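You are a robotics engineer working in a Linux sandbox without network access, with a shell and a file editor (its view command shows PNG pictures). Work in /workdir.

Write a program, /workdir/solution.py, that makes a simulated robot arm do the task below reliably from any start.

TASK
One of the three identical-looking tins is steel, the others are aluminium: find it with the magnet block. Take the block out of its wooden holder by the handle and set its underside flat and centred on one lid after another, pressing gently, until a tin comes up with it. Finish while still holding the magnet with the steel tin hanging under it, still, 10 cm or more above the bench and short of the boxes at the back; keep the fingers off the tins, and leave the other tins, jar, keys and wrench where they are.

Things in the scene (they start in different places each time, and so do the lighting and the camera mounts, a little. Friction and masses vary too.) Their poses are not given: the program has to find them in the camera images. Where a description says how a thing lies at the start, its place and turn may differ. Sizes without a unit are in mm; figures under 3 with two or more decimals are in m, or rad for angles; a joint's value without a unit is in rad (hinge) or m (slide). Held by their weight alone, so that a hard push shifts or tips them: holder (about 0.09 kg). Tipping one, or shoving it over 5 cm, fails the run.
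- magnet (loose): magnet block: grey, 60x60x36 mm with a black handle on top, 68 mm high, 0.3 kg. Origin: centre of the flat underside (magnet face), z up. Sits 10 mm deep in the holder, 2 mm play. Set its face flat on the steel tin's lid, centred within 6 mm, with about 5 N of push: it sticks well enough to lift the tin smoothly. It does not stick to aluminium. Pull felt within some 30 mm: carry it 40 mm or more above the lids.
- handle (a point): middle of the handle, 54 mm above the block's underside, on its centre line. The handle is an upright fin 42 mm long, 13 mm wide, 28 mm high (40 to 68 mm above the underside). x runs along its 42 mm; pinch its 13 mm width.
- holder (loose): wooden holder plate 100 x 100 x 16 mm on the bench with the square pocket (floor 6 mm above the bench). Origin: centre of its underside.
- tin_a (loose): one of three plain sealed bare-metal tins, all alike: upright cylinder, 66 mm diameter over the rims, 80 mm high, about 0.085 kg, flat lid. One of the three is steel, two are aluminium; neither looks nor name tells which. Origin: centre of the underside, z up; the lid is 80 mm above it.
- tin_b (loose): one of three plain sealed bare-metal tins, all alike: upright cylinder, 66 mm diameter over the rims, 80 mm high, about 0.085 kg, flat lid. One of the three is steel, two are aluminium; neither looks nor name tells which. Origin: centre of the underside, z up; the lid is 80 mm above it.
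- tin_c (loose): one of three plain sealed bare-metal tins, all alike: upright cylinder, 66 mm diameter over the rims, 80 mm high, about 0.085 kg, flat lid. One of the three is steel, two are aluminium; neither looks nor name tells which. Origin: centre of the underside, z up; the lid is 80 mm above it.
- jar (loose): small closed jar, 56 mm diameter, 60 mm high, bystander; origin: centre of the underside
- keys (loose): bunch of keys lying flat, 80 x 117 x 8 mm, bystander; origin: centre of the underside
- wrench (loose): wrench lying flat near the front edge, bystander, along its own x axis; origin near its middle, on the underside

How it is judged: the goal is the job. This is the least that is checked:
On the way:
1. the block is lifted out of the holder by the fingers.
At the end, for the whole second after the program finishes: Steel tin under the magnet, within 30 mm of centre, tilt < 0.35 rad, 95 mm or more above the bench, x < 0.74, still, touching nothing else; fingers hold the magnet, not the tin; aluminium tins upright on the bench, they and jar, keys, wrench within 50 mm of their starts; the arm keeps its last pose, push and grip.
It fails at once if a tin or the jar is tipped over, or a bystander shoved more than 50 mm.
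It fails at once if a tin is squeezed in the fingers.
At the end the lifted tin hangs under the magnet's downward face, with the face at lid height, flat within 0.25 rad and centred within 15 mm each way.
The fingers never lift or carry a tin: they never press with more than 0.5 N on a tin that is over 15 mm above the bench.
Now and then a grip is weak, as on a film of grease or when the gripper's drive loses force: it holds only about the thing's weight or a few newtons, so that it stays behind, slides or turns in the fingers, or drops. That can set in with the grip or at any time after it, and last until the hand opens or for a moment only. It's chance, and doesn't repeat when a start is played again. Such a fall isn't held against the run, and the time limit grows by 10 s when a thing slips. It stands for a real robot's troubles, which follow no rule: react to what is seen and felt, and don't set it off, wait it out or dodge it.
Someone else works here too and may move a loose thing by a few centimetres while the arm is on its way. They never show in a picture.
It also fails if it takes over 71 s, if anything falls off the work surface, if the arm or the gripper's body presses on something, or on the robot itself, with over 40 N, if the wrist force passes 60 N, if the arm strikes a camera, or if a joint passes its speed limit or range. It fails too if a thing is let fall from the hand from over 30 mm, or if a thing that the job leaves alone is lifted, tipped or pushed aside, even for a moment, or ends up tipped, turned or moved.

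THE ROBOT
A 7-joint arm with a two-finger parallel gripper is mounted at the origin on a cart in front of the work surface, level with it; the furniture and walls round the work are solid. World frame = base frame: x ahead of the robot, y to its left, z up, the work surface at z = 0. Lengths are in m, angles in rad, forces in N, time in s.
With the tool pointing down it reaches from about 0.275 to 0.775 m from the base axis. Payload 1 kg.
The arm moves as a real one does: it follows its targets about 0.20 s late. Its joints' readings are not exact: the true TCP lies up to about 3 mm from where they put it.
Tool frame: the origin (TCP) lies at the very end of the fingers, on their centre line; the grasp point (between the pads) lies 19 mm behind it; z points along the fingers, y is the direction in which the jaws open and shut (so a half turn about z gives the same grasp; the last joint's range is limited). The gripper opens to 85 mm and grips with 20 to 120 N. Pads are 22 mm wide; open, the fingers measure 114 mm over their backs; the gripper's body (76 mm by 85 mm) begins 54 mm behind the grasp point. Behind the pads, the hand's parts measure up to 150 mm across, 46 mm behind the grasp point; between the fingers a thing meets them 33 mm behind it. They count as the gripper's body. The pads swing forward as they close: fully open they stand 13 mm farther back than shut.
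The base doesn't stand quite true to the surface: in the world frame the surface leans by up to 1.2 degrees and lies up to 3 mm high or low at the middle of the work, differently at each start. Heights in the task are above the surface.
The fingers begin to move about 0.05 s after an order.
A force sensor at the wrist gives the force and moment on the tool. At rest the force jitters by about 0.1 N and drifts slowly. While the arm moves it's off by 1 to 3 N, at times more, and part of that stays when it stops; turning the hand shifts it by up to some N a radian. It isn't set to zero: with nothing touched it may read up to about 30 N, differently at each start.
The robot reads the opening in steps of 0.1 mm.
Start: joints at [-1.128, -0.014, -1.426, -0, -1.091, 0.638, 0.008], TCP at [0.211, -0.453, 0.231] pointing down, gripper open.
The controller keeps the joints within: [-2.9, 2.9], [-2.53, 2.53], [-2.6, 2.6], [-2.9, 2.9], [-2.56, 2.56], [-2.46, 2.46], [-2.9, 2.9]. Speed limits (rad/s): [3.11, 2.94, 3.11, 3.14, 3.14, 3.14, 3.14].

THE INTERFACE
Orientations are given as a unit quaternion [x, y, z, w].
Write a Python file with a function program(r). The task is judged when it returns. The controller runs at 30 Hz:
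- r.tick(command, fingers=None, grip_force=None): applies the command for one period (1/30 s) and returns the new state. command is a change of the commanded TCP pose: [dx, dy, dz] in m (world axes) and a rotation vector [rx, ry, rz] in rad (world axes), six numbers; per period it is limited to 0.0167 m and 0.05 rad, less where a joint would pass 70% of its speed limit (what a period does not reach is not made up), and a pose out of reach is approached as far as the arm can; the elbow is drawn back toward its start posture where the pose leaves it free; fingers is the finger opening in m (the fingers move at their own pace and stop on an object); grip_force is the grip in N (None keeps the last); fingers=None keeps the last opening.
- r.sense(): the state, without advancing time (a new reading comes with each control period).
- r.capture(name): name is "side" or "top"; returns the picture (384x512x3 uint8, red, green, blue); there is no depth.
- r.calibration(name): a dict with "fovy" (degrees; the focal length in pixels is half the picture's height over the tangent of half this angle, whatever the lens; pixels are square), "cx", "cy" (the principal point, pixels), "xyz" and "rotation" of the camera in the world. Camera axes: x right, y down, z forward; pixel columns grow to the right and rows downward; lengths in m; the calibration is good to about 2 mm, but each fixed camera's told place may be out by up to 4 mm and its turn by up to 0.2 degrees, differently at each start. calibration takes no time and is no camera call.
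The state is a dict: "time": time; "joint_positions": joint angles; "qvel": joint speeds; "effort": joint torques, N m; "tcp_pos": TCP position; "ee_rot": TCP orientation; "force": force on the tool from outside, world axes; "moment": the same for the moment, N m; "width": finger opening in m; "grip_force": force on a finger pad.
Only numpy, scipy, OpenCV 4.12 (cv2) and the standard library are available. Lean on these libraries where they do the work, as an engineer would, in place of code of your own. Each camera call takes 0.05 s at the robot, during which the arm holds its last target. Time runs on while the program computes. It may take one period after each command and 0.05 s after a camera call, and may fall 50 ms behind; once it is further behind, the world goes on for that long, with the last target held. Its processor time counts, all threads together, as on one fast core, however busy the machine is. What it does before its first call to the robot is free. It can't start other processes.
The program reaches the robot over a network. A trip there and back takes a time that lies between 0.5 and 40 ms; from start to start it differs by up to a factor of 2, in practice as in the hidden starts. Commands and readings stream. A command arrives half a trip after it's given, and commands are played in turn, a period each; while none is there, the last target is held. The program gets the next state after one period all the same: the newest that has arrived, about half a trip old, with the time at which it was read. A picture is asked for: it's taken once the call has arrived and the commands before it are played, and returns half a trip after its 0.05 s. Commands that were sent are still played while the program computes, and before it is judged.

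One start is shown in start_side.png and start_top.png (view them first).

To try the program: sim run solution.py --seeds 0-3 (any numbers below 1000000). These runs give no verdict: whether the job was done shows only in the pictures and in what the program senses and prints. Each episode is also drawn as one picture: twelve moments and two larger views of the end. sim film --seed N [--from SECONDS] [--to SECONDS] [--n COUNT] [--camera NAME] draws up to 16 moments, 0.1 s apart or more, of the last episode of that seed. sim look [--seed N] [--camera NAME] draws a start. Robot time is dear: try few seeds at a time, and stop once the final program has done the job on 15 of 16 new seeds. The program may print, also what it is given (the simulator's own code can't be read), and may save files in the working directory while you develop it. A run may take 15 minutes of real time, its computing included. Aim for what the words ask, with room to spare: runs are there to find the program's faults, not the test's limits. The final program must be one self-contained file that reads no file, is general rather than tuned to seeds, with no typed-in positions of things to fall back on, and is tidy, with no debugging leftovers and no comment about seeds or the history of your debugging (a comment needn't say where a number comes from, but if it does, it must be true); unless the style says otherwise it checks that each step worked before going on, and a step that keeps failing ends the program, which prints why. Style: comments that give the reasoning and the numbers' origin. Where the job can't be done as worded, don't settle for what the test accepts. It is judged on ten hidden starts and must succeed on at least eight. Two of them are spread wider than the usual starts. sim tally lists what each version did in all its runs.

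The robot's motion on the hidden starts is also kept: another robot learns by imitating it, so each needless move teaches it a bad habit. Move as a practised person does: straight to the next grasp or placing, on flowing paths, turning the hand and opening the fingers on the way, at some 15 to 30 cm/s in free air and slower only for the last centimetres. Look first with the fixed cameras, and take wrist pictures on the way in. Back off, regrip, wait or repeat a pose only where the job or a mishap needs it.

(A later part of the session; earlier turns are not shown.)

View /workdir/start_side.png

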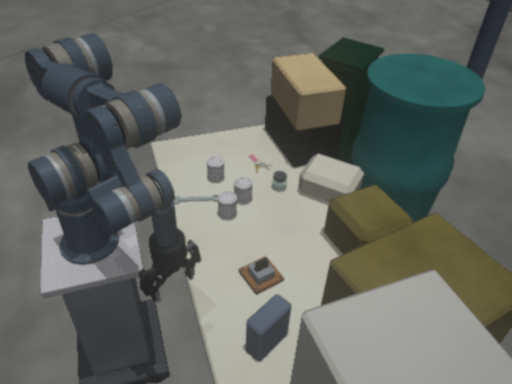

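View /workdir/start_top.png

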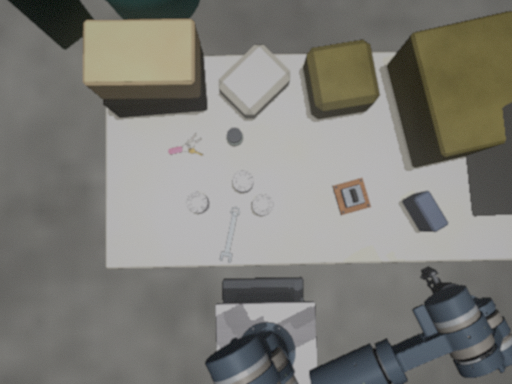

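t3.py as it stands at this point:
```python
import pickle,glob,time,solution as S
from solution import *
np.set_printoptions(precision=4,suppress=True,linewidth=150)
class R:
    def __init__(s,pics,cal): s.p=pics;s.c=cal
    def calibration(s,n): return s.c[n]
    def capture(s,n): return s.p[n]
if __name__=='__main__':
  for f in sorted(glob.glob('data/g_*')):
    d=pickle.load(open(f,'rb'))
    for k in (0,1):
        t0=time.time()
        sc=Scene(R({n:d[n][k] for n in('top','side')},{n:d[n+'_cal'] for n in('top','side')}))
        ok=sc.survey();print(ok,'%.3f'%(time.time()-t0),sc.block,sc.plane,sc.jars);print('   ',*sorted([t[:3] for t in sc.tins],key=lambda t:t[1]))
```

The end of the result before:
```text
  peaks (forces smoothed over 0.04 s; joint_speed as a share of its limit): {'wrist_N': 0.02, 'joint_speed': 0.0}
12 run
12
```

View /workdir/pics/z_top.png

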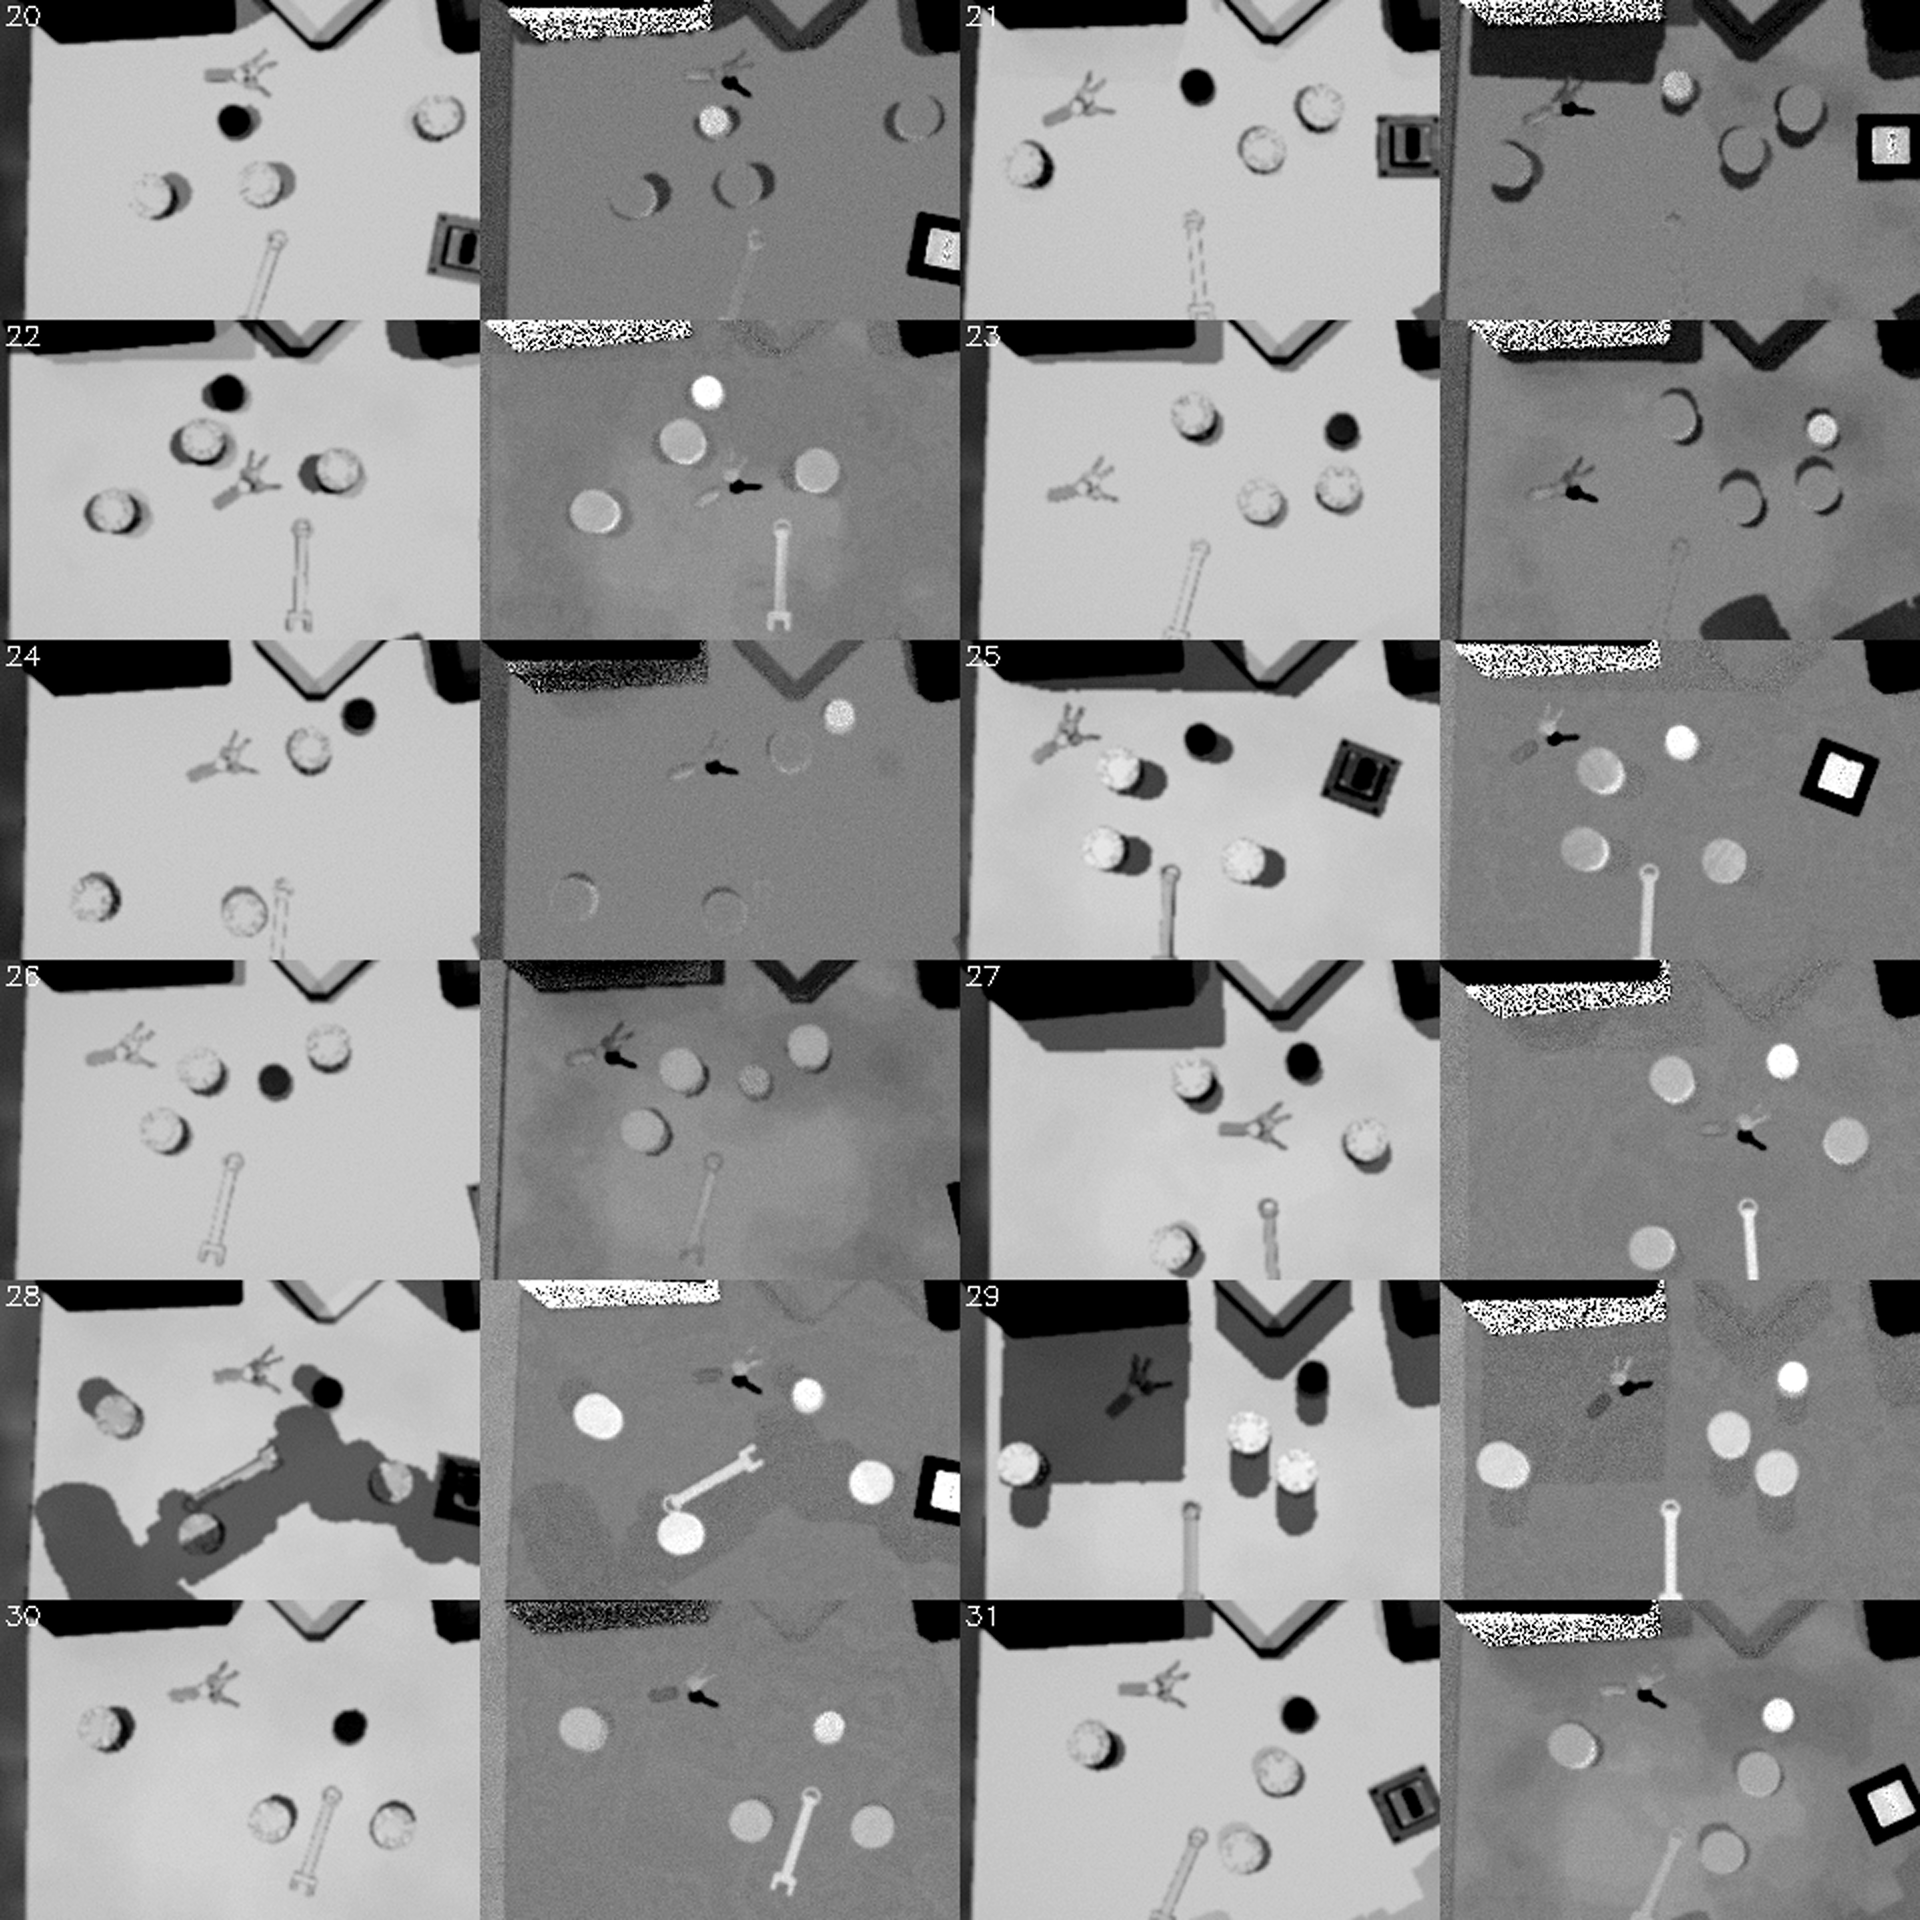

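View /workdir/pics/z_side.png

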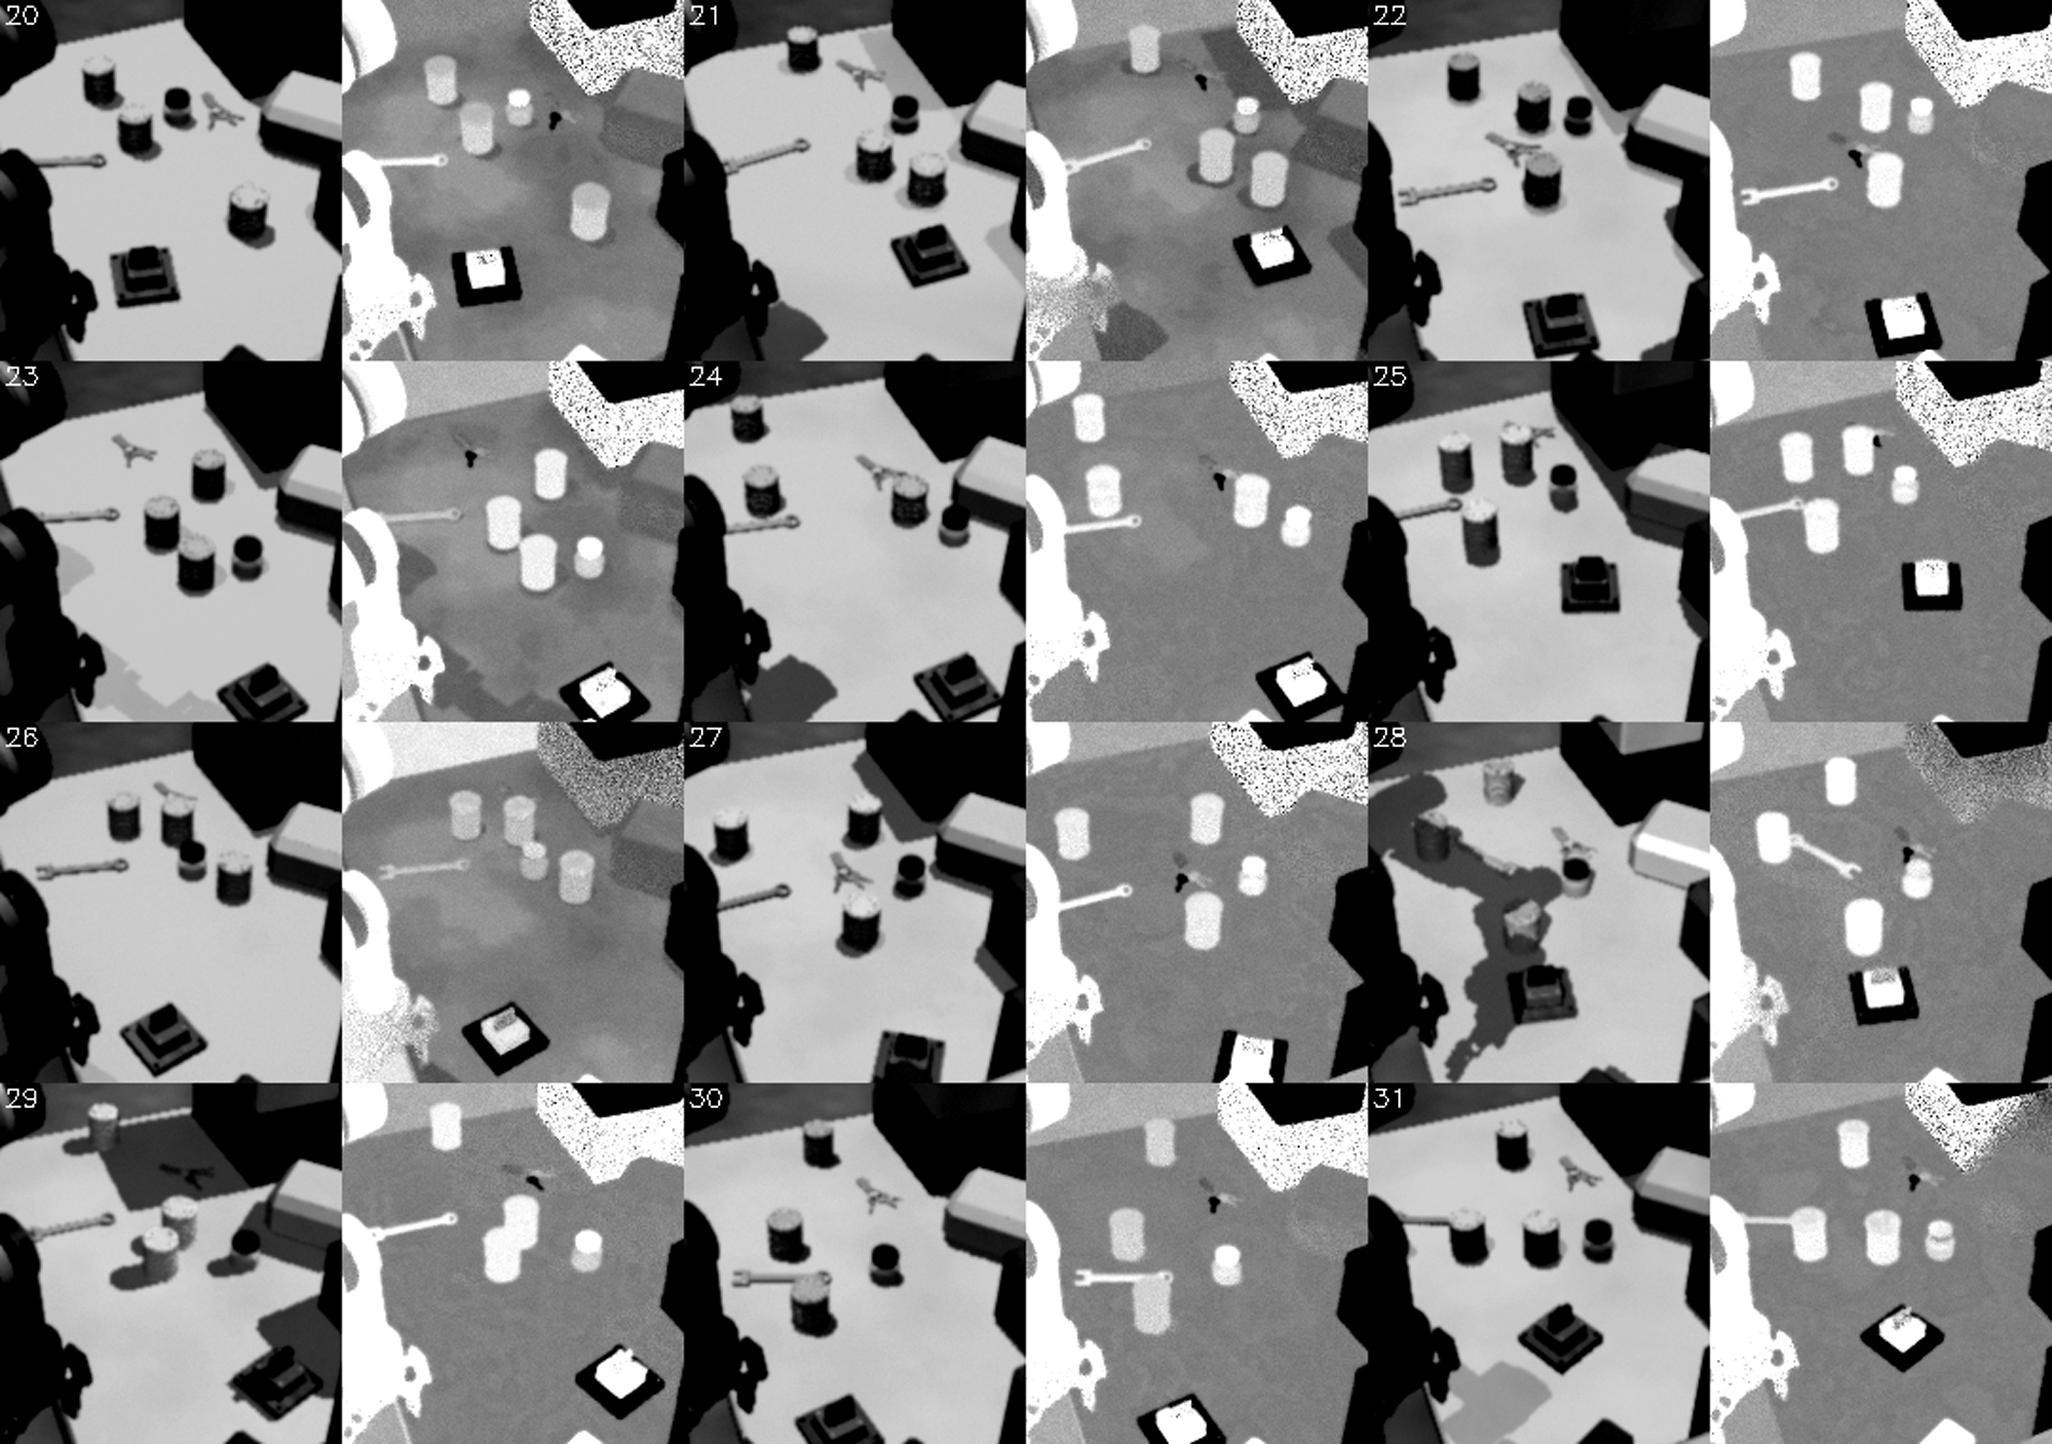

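```bash
cd /workdir; cat > t6.py <<'E'
from t3 import *
import sys
def ringscore(p,radius,height,wl=0.015,wh=0.006,sg=.8):
    size=radius*p.camera.focal/(p.camera.eye[2]-height)
    a=b=e=0
    for im,w in((p.light,wl),(cv2.GaussianBlur(p.hue,(0,0),.8),wh)):
        gx,gy=[cv2.Sobel(im,cv2.CV_32F,i,1-i,scale=1/8/w) for i in(1,0)]
        a=a+gx*gx-gy*gy;b=b+2*gx*gy;e=e+gx*gx+gy*gy
    y,x=np.mgrid[-15:16,-15:16];th=np.arctan2(y,x);k=np.exp(-.5*((np.hypot(x,y)-size)/sg)**2);k/=k.sum()
    return cv2.filter2D(a/(e+1),-1,k*np.cos(2*th))+cv2.filter2D(b/(e+1),-1,k*np.sin(2*th))
def peaks(s,n):
    s=s.copy();o=s.copy();R=[]
    for _ in range(n):
        _,t,_,(u,v)=cv2.minMaxLoc(s)
        f=lambda a,b,c:(a-c)/2/(a-2*b+c-1e-9)
        R.append((t,np.array([u+f(*o[v,u-1:u+2]),v+f(*o[v-1:v+2,u])])));cv2.circle(s,(u,v),8,0,-1)
    return R
if __name__=='__main__':
  E=[];Z=[]
  for i,f in enumerate(sorted(glob.glob('data/g_*'))):
    d=pickle.load(open(f,'rb'));p=Picture(Camera(d['top_cal']),d['top'][0])
    P=peaks(ringscore(p,.033,.08)*p.camera.work,6);o=[]
    for t,px in P[:3]:
        g=np.r_[p.camera.point(px,.08)[:2],0,0];q=p.fit(TIN,g,SLIDE,NOTHING_HIDDEN)
        if q is not None: o.append(((g-q)[:2]*1000).round(1));E.append(np.r_[o[-1],q[:2]]);Z.append(np.median(p.misfit(p.edges(TIN,q,NOTHING_HIDDEN),q)))
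    print(i,[round(t,2) for t,_ in P],*o)
  E=np.array(E);print(E.mean(0),E.std(0),np.mean(Z),np.std(Z),np.linalg.lstsq(np.c_[E[:,2]-.4,E[:,3]-.04,np.ones(len(E))],E[:,:2])[0])
E
python3 t6.py
```

```text
0 [0.79, 0.79, 0.78, 0.73, 0.71, 0.52] [ 0.6 -0.6] [-0.5 -0.2] [ 0.7 -0.5]
1 [0.83, 0.82, 0.78, 0.7, 0.69, 0.5] [-0.5  2.1] [-1.8 -0.7] [-0.3 -0.2]
2 [0.82, 0.82, 0.81, 0.69, 0.55, 0.45] [-1.2 -1.1] [-1.6  0.5] [-1.1 -0.6]
3 [0.82, 0.8, 0.79, 0.68, 0.6, 0.5] [-2.6 -0.1] [-1.  -0.6] [-2.   1.2]
4 [0.71, 0.69, 0.51, 0.5, 0.49, 0.48] [ 4.4 -4. ]
5 [0.69, 0.62, 0.59, 0.58, 0.57, 0.47]
6 [0.78, 0.72, 0.71, 0.68, 0.67, 0.47]
7 [0.82, 0.79, 0.78, 0.72, 0.71, 0.53] [-1.5 -0.8] [-1.2 -0.8] [-2.5 -3. ]
8 [0.85, 0.82, 0.81, 0.68, 0.67, 0.46] [-1.   0.1] [-0.3 -1.3] [ 0.  -0.9]
9 [0.79, 0.75, 0.74, 0.72, 0.69, 0.51] [-0.  1.] [-1.  -2.9]
10 [0.83, 0.82, 0.81, 0.71, 0.66, 0.49] [-1.2 -0.8] [ 0.4 -0.4]
11 [0.87, 0.81, 0.78, 0.69, 0.62, 0.53] [-1.7  0.3] [-1.2 -0.2] [-0.5  0.3]
12 [0.77, 0.76, 0.73, 0.7, 0.66, 0.44] [-2.   0.4] [-1.9 -1.2] [-0.7 -1.1]
13 [0.84, 0.82, 0.79, 0.7, 0.69, 0.47] [-2.9 -1.1] [-0.1 -0.2] [0. 0.]
14 [0.87, 0.82, 0.81, 0.68, 0.6, 0.52] [-0.1 -0.1] [ 0.1 -0.3] [-0.5 -0.3]
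15 [0.72, 0.69, 0.55, 0.54, 0.5, 0.49]
16 [0.86, 0.85, 0.84, 0.73, 0.69, 0.53] [-0.5 -1.4] [-0.7 -0.2] [-0.9 -0.7]
17 [0.72, 0.72, 0.71, 0.71, 0.69, 0.49]
18 [0.84, 0.83, 0.82, 0.67, 0.61, 0.43] [-3.2 -0.2] [-2.  -0.7] [-1.8  0.2]
19 [0.84, 0.83, 0.82, 0.7, 0.61, 0.48] [-2.2 -1.5] [-0.5 -1.2] [-2.4 -0.3]
20 [0.74, 0.7, 0.57, 0.55, 0.5, 0.48]
21 [0.75, 0.68, 0.64, 0.6, 0.57, 0.48]
22 [0.79, 0.76, 0.76, 0.72, 0.71, 0.54]
23 [0.71, 0.7, 0.64, 0.62, 0.61, 0.47]
24 [0.72, 0.68, 0.56, 0.54, 0.53, 0.48]
25 [0.71, 0.68, 0.65, 0.62, 0.58, 0.57]
26 [0.69, 0.67, 0.58, 0.57, 0.56, 0.47]
27 [0.74, 0.74, 0.73, 0.7, 0.69, 0.48]
28 [0.85, 0.84, 0.77, 0.71, 0.5, 0.49] [-1.6  1.1] [-1.2 -2.5] [-0.6 -1.6]
29 [0.84, 0.82, 0.8, 0.72, 0.67, 0.62] [ 0.5 -1.3] [ 0.1 -0.3] [0.7 0.2]
30 [0.76, 0.75, 0.7, 0.68, 0.6, 0.51]
31 [0.73, 0.71, 0.69, 0.64, 0.63, 0.46]
[-0.86   -0.57    0.5336  0.1236] [1.2167 1.05   0.0623 0.1702] 0.25526447588577755 0.1659619414961512 [[-3.2106  4.9232]
 [-0.7121 -0.9457]
 [-0.3715 -1.1486]]
```

```bash
cd /workdir; cat > t7.py <<'E'
from t6 import *
fs=sorted(glob.glob('data/g_*'));rows=[]
for i in (4,15,20,21,23,24):
    d=pickle.load(open(fs[i],'rb'));p=Picture(Camera(d['top_cal']),d['top'][0]);s=Picture(Camera(d['side_cal']),d['side'][0])
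    P=peaks(ringscore(p,.033,.08)*p.camera.work,14);o=[]
    for t,px in P:
        g=np.r_[p.camera.point(px,.08)[:2],0,0]
        m=s.camera.mask([posed(TIN_SOLID,g)],-1)
        h=s.hue[m]
        if np.percentile(h,15)>.025 and p.light[int(px[1]),int(px[0])]>.8: o.append((t,px,g))
    print(i,[round(x[0],2) for x in o]);row=[]
    for t,px,g in o[:3]:
        for im in (np.clip(220+(p.light-1)*600,0,255),np.clip(128+p.hue*1500,0,255)):
            S=9;u,w=np.round(px).astype(int);h=17
            a=cv2.cvtColor(cv2.resize(im[w-h:w+h,u-h:u+h].astype(np.uint8),None,fx=S,fy=S,interpolation=cv2.INTER_CUBIC),8)
            for so in(cylinder(.033,.08,.08),):
                for q in (p.camera.project(posed(so,g))-[u-h,w-h]+.5)*S-.5: cv2.circle(a,tuple(int(x) for x in q),2,(0,0,255),-1)
            row.append(a)
    row+=[row[0]*0]*(6-len(row));rows.append(np.hstack(row))
cv2.imwrite('pics/z.png',np.vstack(rows))
E
python3 t7.py
```

View /workdir/pics/z.png

```text
4 [0.48, 0.4]
15 [0.55, 0.54, 0.5]
20 [0.57, 0.39]
21 [0.64, 0.6]
23 [0.64, 0.62, 0.61]
24 [0.56]
```

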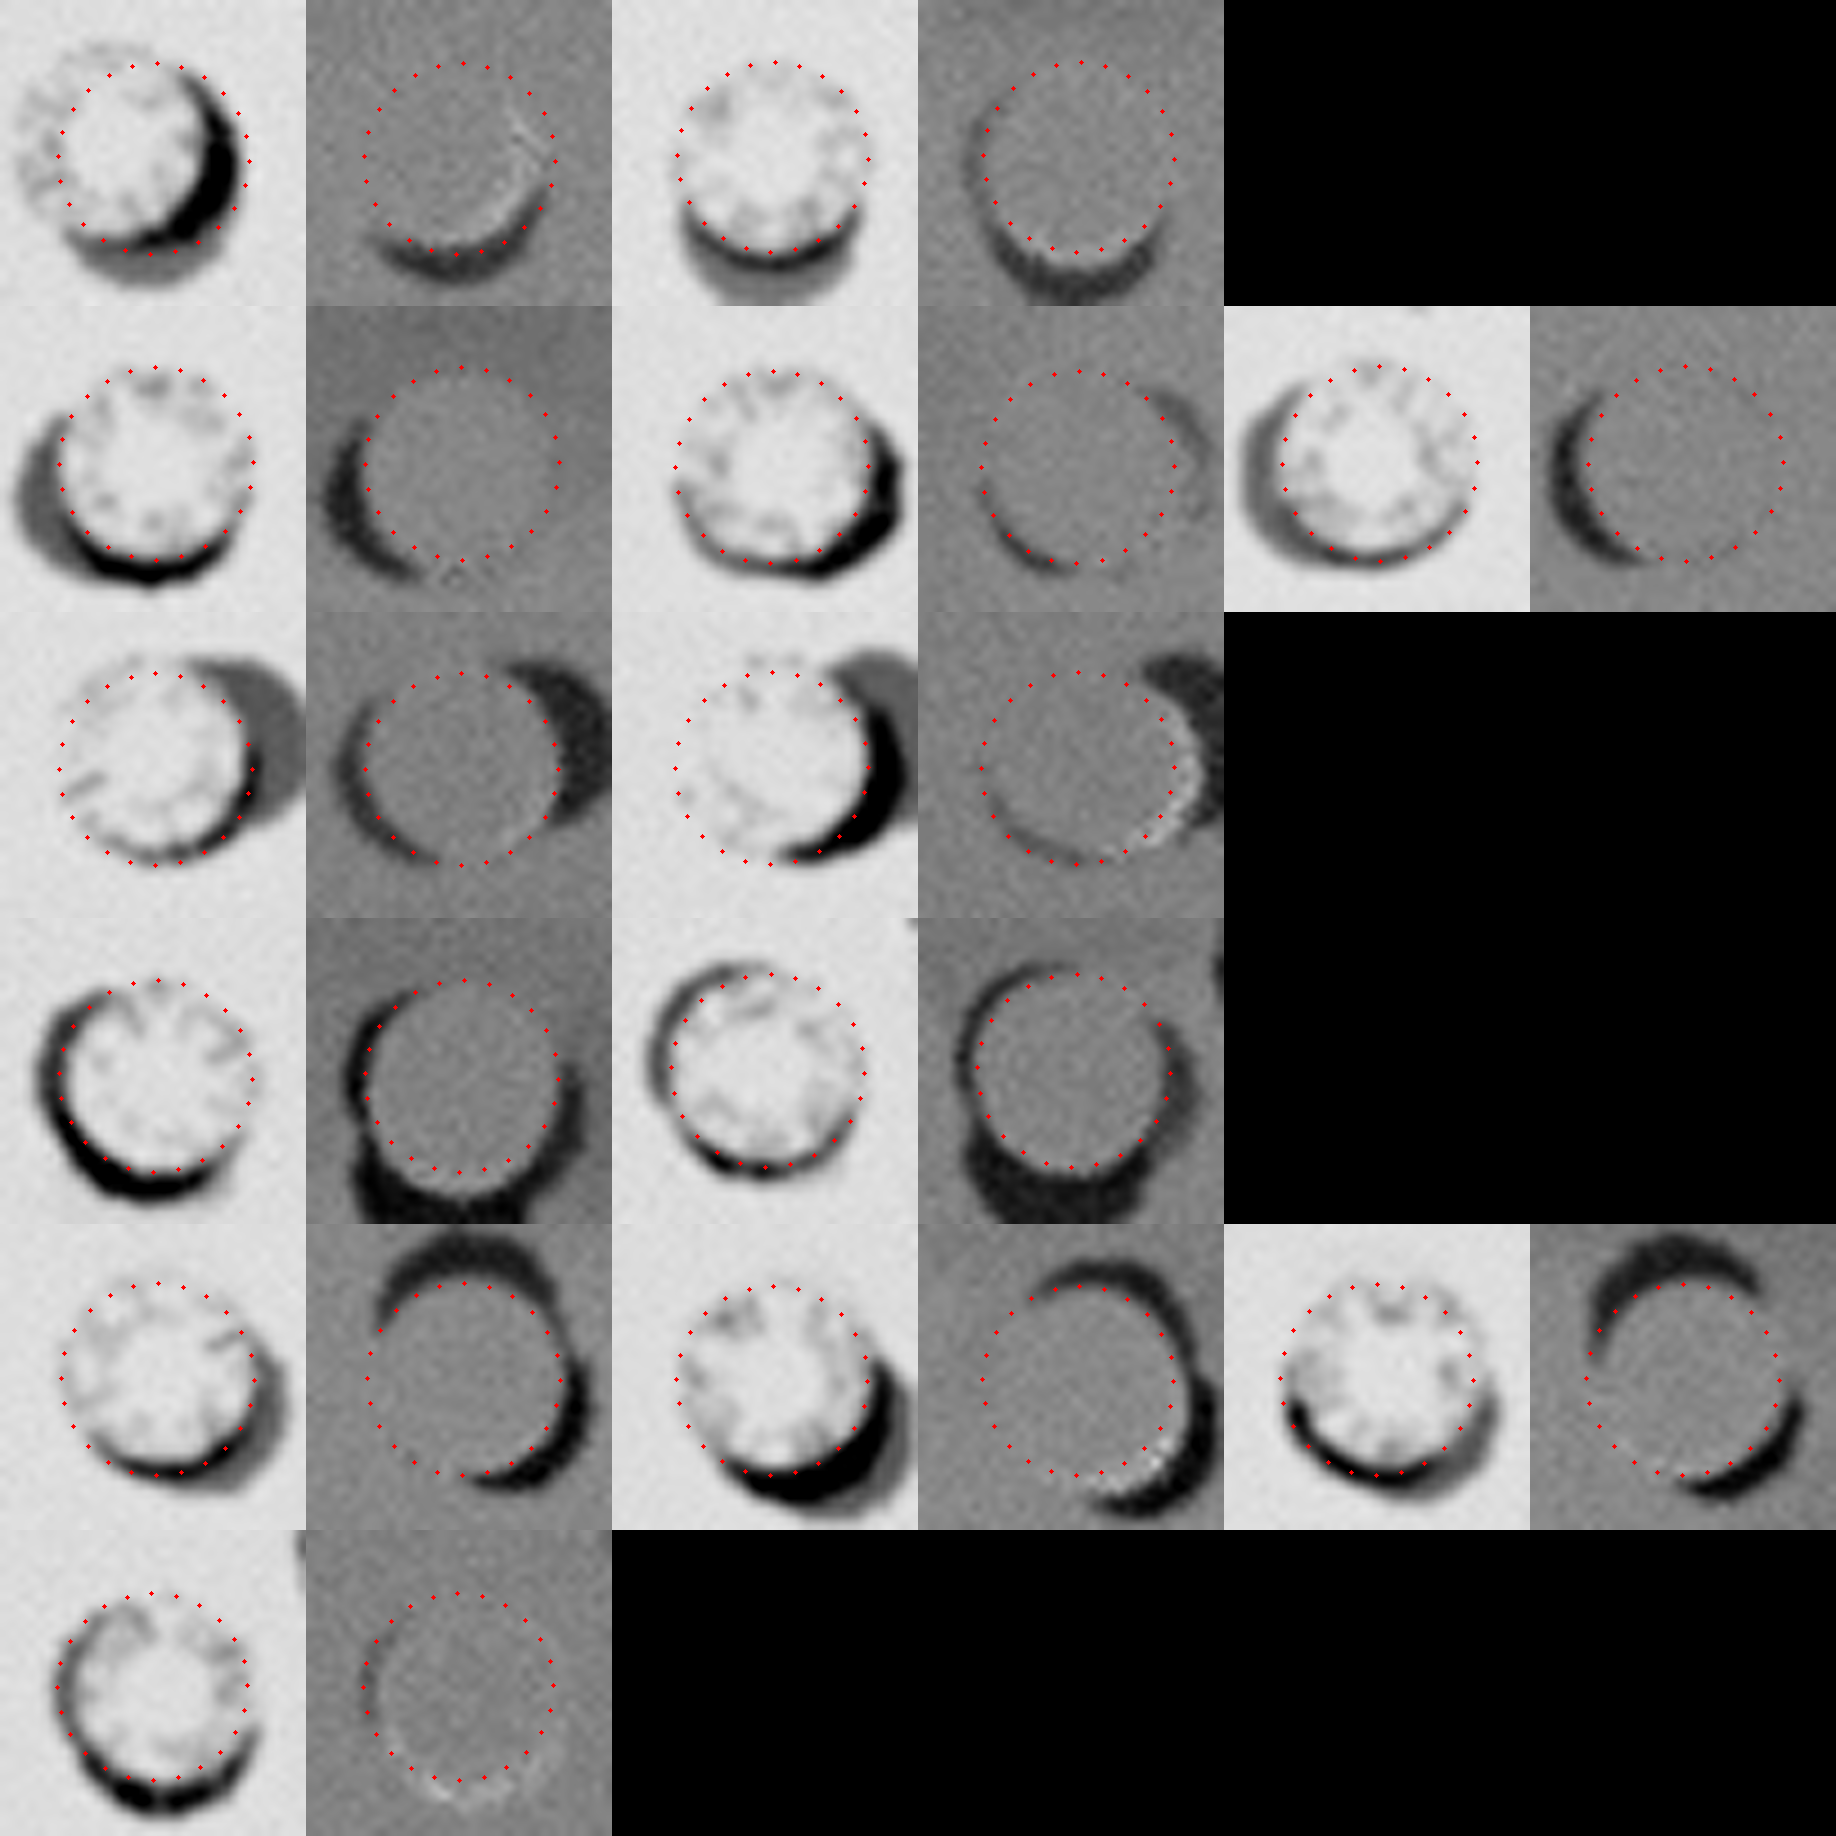

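```bash
cd /workdir; cat > t8.py <<'E'
from t3 import *
def ring(p,im,w,radius=.033,height=.08,sg=.7):
    size=radius*p.camera.focal/(p.camera.eye[2]-height)
    gx,gy=[cv2.Sobel(im,cv2.CV_32F,i,1-i,scale=1/8/w) for i in(1,0)];n=np.sqrt(gx*gx+gy*gy+1)
    y,x=np.mgrid[-15:16,-15:16];th=np.arctan2(y,x);k=np.exp(-.5*((np.hypot(x,y)-size)/sg)**2);k/=k.sum()
    return -cv2.filter2D(gx/n,-1,k*np.cos(th))-cv2.filter2D(gy/n,-1,k*np.sin(th))
def peaks(s,n):
    s=s.copy();o=s.copy();R=[]
    for _ in range(n):
        _,t,_,(u,v)=cv2.minMaxLoc(s)
        f=lambda a,b,c:(a-c)/2/(a-2*b+c-1e-9)
        R.append((t,np.array([u+f(*o[v,u-1:u+2]),v+f(*o[v-1:v+2,u])])));cv2.circle(s,(u,v),19,0,-1)
    return R
fs=sorted(glob.glob('data/g_*'));E=[];rows=[]
for i,f in enumerate(fs):
    d=pickle.load(open(f,'rb'));p=Picture(Camera(d['top_cal']),d['top'][0]);s=Picture(Camera(d['side_cal']),d['side'][0])
    h=cv2.GaussianBlur(s.hue,(0,0),1);h[h>.25]=0
    fill=cv2.dilate(cv2.erode(h,cv2.getStructuringElement(cv2.MORPH_ELLIPSE,(11,19))),np.ones((5,5)))
    c=np.array([[.3,-.3,0],[.3,.3,0],[.7,.3,0],[.7,-.3,0]])
    H=cv2.getPerspectiveTransform(s.camera.project(c+UP*.04).astype('f4'),p.camera.project(c+UP*.08).astype('f4'))
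    fill=cv2.warpPerspective(fill,H,(512,384))
    R=ring(p,p.hue,.012)+.7*ring(p,p.light,.04)
    sc=R*np.clip(fill/.025,0,1)*p.camera.work*(cv2.blur(p.light,(9,9))>.45)*(cv2.erode(p.hue,np.ones((35,35)))>-.3)
    sc=R*np.clip(fill/.025,0,1)*p.camera.work
    P=peaks(sc,6);o=[];row=[]
    for t,px in P:
        g=np.r_[p.camera.point(px,.08)[:2],0,0];u,v=np.round(px).astype(int)
        m=p.camera.mask([posed(TIN_SOLID,g)],-2);ms=s.camera.mask([posed(TIN_SOLID,g)],-2)
        o.append('%.2f(L%.2f h%.3f s%.3f)'%(t,np.median(p.light[m]),np.median(p.hue[m]),np.median(s.hue[ms])))
        if t>.2 and np.percentile(p.light[m],20)>.5 and len(row)<3 and i in(4,5,15,20,21,23,24,26,31,17):
            im=np.clip(220+(p.light*(1+p.hue)-1)*600,0,255);S=6;h=17
            a=cv2.cvtColor(cv2.resize(im[v-h:v+h,u-h:u+h].astype(np.uint8),None,fx=S,fy=S,interpolation=cv2.INTER_CUBIC),8)
            for q in (p.camera.project(posed(cylinder(.033,.08,.08),g))-[u-h,v-h]+.5)*S-.5: cv2.circle(a,tuple(int(x) for x in q),1,(0,0,255),-1)
            row.append(a)
    if row: rows.append(np.hstack(row+[row[0]*0]*(3-len(row))))
    print(i,*o)
cv2.imwrite('pics/z.png',np.vstack([np.hstack(rows[i:i+2]) for i in range(0,10,2)]))
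E
python3 t8.py
```

View /workdir/pics/z.png

```text
0 0.76(L0.95 h0.062 s0.080) 0.76(L0.96 h0.062 s0.080) 0.70(L0.92 h0.061 s0.081) 0.38(L0.94 h-0.004 s0.036) 0.26(L0.69 h0.004 s0.119) 0.22(L0.56 h0.069 s0.088)
1 1.16(L1.10 h0.056 s0.077) 1.15(L1.10 h0.056 s0.075) 1.04(L1.10 h0.056 s0.075) 0.81(L0.66 h0.096 s0.103) 0.40(L0.99 h-0.001 s0.039) 0.18(L0.32 h-0.356 s0.037)
2 0.87(L1.05 h0.066 s0.090) 0.78(L1.06 h0.066 s0.090) 0.74(L1.01 h0.067 s0.089) 0.40(L0.99 h-0.000 s0.037) 0.19(L0.68 h0.092 s0.100) 0.18(L0.24 h-0.347 s0.037)
3 0.95(L0.93 h0.074 s0.100) 0.85(L0.95 h0.073 s0.100) 0.81(L0.56 h0.096 s0.104) 0.79(L0.98 h0.073 s0.099) 0.38(L0.98 h-0.001 s0.039) 0.25(L0.33 h-0.361 s0.038)
4 0.87(L0.74 h0.050 s0.129) 0.30(L0.99 h0.006 s0.094) 0.25(L0.98 h0.006 s0.094) 0.24(L0.79 h-0.049 s0.038) 0.20(L0.58 h0.026 s0.076) 0.19(L0.97 h0.006 s0.094)
5 0.56(L0.97 h0.016 s0.064) 0.55(L0.96 h0.016 s0.067) 0.44(L0.99 h-0.005 s0.165) 0.42(L0.99 h0.016 s0.064) 0.35(L0.99 h0.000 s0.023) 0.29(L0.49 h0.215 s0.138)
6 0.93(L0.98 h0.044 s0.069) 0.75(L0.98 h0.044 s0.069) 0.64(L0.97 h0.042 s0.068) 0.31(L0.60 h0.056 s0.087) 0.18(L0.17 h-0.435 s0.075) 0.16(L0.89 h-0.005 s0.127)
7 0.76(L0.99 h0.062 s0.077) 0.74(L0.99 h0.062 s0.087) 0.67(L0.98 h0.062 s0.074) 0.37(L0.91 h-0.005 s0.031) 0.19(L0.17 h-0.391 s0.035) 0.18(L0.17 h-0.381 s0.035)
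8 1.11(L1.06 h0.075 s0.075) 0.86(L1.02 h0.073 s0.087) 0.84(L1.01 h0.073 s0.079) 0.40(L1.00 h0.000 s0.034) 0.32(L0.48 h0.265 s0.163) 0.18(L0.98 h-0.001 s-0.000)
9 0.85(L0.98 h0.057 s0.060) 0.81(L0.97 h0.057 s0.062) 0.77(L0.98 h0.057 s0.059) 0.38(L0.69 h-0.020 s0.040) 0.33(L0.52 h0.266 s0.141) 0.24(L0.58 h0.111 s0.049)
10 0.92(L0.97 h0.074 s0.075) 0.88(L0.99 h0.075 s0.075) 0.87(L0.99 h0.075 s0.071) 0.32(L0.99 h-0.000 s0.068) 0.27(L0.57 h0.199 s0.135) 0.25(L0.99 h0.002 s0.071)
11 1.21(L0.97 h0.058 s0.067) 0.84(L0.98 h0.058 s0.067) 0.80(L0.70 h0.059 s0.067) 0.37(L0.46 h0.100 s0.067) 0.30(L0.53 h0.269 s0.139) 0.21(L0.70 h-0.007 s0.035)
12 0.87(L0.67 h0.097 s0.111) 0.82(L1.01 h0.052 s0.100) 0.70(L1.00 h0.052 s0.101) 0.68(L1.01 h0.052 s0.101) 0.38(L0.99 h0.000 s0.038) 0.20(L0.19 h-0.392 s0.038)
13 0.97(L0.98 h0.086 s0.118) 0.89(L0.95 h0.086 s0.119) 0.78(L0.95 h0.086 s0.118) 0.76(L0.61 h0.091 s0.108) 0.37(L0.99 h-0.000 s0.037) 0.32(L0.95 h0.002 s0.145)
14 1.16(L1.11 h0.065 s0.094) 1.01(L1.07 h0.065 s0.095) 0.99(L1.09 h0.065 s0.094) 0.76(L0.67 h0.079 s0.115) 0.38(L0.89 h-0.004 s0.039) 0.17(L0.55 h0.078 s0.073)
15 0.70(L0.71 h0.031 s0.102) 0.43(L0.98 h0.005 s0.064) 0.34(L0.98 h0.005 s0.064) 0.29(L0.98 h0.003 s0.064) 0.29(L0.99 h0.005 s0.021) 0.19(L0.24 h-0.216 s0.039)
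16 1.01(L1.04 h0.090 s0.110) 0.97(L1.03 h0.087 s0.110) 0.97(L1.02 h0.088 s0.109) 0.39(L0.74 h-0.001 s0.123) 0.29(L0.64 h-0.013 s0.037) 0.20(L0.27 h-0.193 s0.037)
17 0.83(L0.98 h0.044 s0.088) 0.81(L0.98 h0.044 s0.088) 0.77(L0.66 h0.077 s0.115) 0.69(L0.99 h0.043 s0.088) 0.36(L0.73 h-0.028 s0.041) 0.31(L0.99 h-0.008 s0.094)
18 0.90(L1.03 h0.080 s0.104) 0.82(L1.03 h0.080 s0.103) 0.81(L1.00 h0.080 s0.104) 0.39(L0.62 h0.111 s0.119) 0.39(L0.99 h-0.001 s0.038) 0.18(L0.53 h0.071 s0.080)
19 0.98(L1.03 h0.081 s0.109) 0.94(L1.05 h0.076 s0.110) 0.86(L1.04 h0.076 s0.109) 0.59(L0.68 h0.084 s0.099) 0.37(L0.99 h-0.001 s0.037) 0.21(L0.51 h0.062 s0.080)
20 0.83(L0.66 h0.057 s0.096) 0.54(L0.99 h0.000 s0.060) 0.49(L0.98 h0.000 s0.058) 0.28(L0.99 h0.000 s0.060) 0.14(L0.99 h0.000 s0.012) 0.12(L1.00 h0.000 s0.020)
21 0.77(L0.66 h0.050 s0.092) 0.67(L0.99 h0.001 s0.060) 0.66(L0.98 h0.001 s0.060) 0.41(L0.97 h0.001 s0.059) 0.20(L0.99 h0.000 s0.017) 0.17(L0.16 h-0.473 s0.026)
22 0.81(L0.98 h0.036 s0.095) 0.77(L0.97 h0.038 s0.094) 0.69(L0.96 h0.038 s0.094) 0.37(L0.99 h0.002 s0.037) 0.24(L0.52 h0.066 s0.064) 0.20(L0.75 h0.008 s0.104)
23 0.87(L0.63 h0.028 s0.084) 0.53(L0.98 h0.006 s0.087) 0.52(L0.98 h0.006 s0.087) 0.37(L0.96 h0.006 s0.087) 0.19(L0.99 h-0.003 s0.019) 0.16(L0.22 h-0.453 s0.045)
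24 0.38(L0.99 h-0.000 s0.028) 0.32(L0.99 h0.003 s0.092) 0.25(L0.74 h0.007 s0.085) 0.23(L0.70 h0.055 s0.087) 0.21(L0.97 h0.003 s0.091) 0.18(L0.96 h0.003 s0.091)
25 0.92(L1.05 h0.042 s0.097) 0.77(L0.48 h0.096 s0.095) 0.65(L1.04 h0.031 s0.098) 0.60(L1.03 h0.036 s0.098) 0.39(L0.99 h-0.003 s0.040) 0.19(L1.00 h0.000 s0.095)
26 0.68(L0.98 h0.028 s0.050) 0.62(L0.98 h0.028 s0.052) 0.57(L0.99 h0.029 s0.051) 0.45(L0.98 h-0.003 s0.166) 0.29(L0.58 h0.179 s0.233) 0.26(L0.74 h-0.003 s0.081)
27 0.83(L1.00 h0.046 s0.084) 0.83(L1.01 h0.046 s0.083) 0.63(L1.00 h0.046 s0.083) 0.27(L0.72 h-0.002 s0.034) 0.24(L0.22 h-0.380 s0.031) 0.23(L0.22 h-0.390 s0.031)
28 1.11(L0.93 h0.089 s0.109) 1.05(L0.79 h0.090 s0.108) 1.01(L0.51 h0.106 s0.045) 0.81(L0.93 h0.087 s0.113) 0.39(L1.00 h-0.001 s0.037) 0.29(L0.54 h0.268 s0.214)
29 1.09(L1.09 h0.069 s0.094) 1.09(L1.05 h0.070 s0.093) 1.06(L1.07 h0.069 s0.094) 0.96(L0.47 h0.107 s0.119) 0.41(L0.68 h-0.008 s0.040) 0.28(L0.48 h0.094 s0.062)
30 0.86(L0.99 h0.047 s0.065) 0.79(L1.01 h0.047 s0.065) 0.77(L0.96 h0.046 s0.065) 0.39(L0.99 h-0.001 s0.038) 0.36(L0.73 h-0.000 s0.090) 0.19(L0.33 h-0.233 s0.039)
31 0.76(L0.99 h0.032 s0.088) 0.73(L0.98 h0.032 s0.086) 0.54(L0.95 h0.032 s0.091) 0.42(L0.99 h0.002 s0.038) 0.16(L0.20 h-0.398 s0.030) 0.15(L0.66 h0.074 s0.062)
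```

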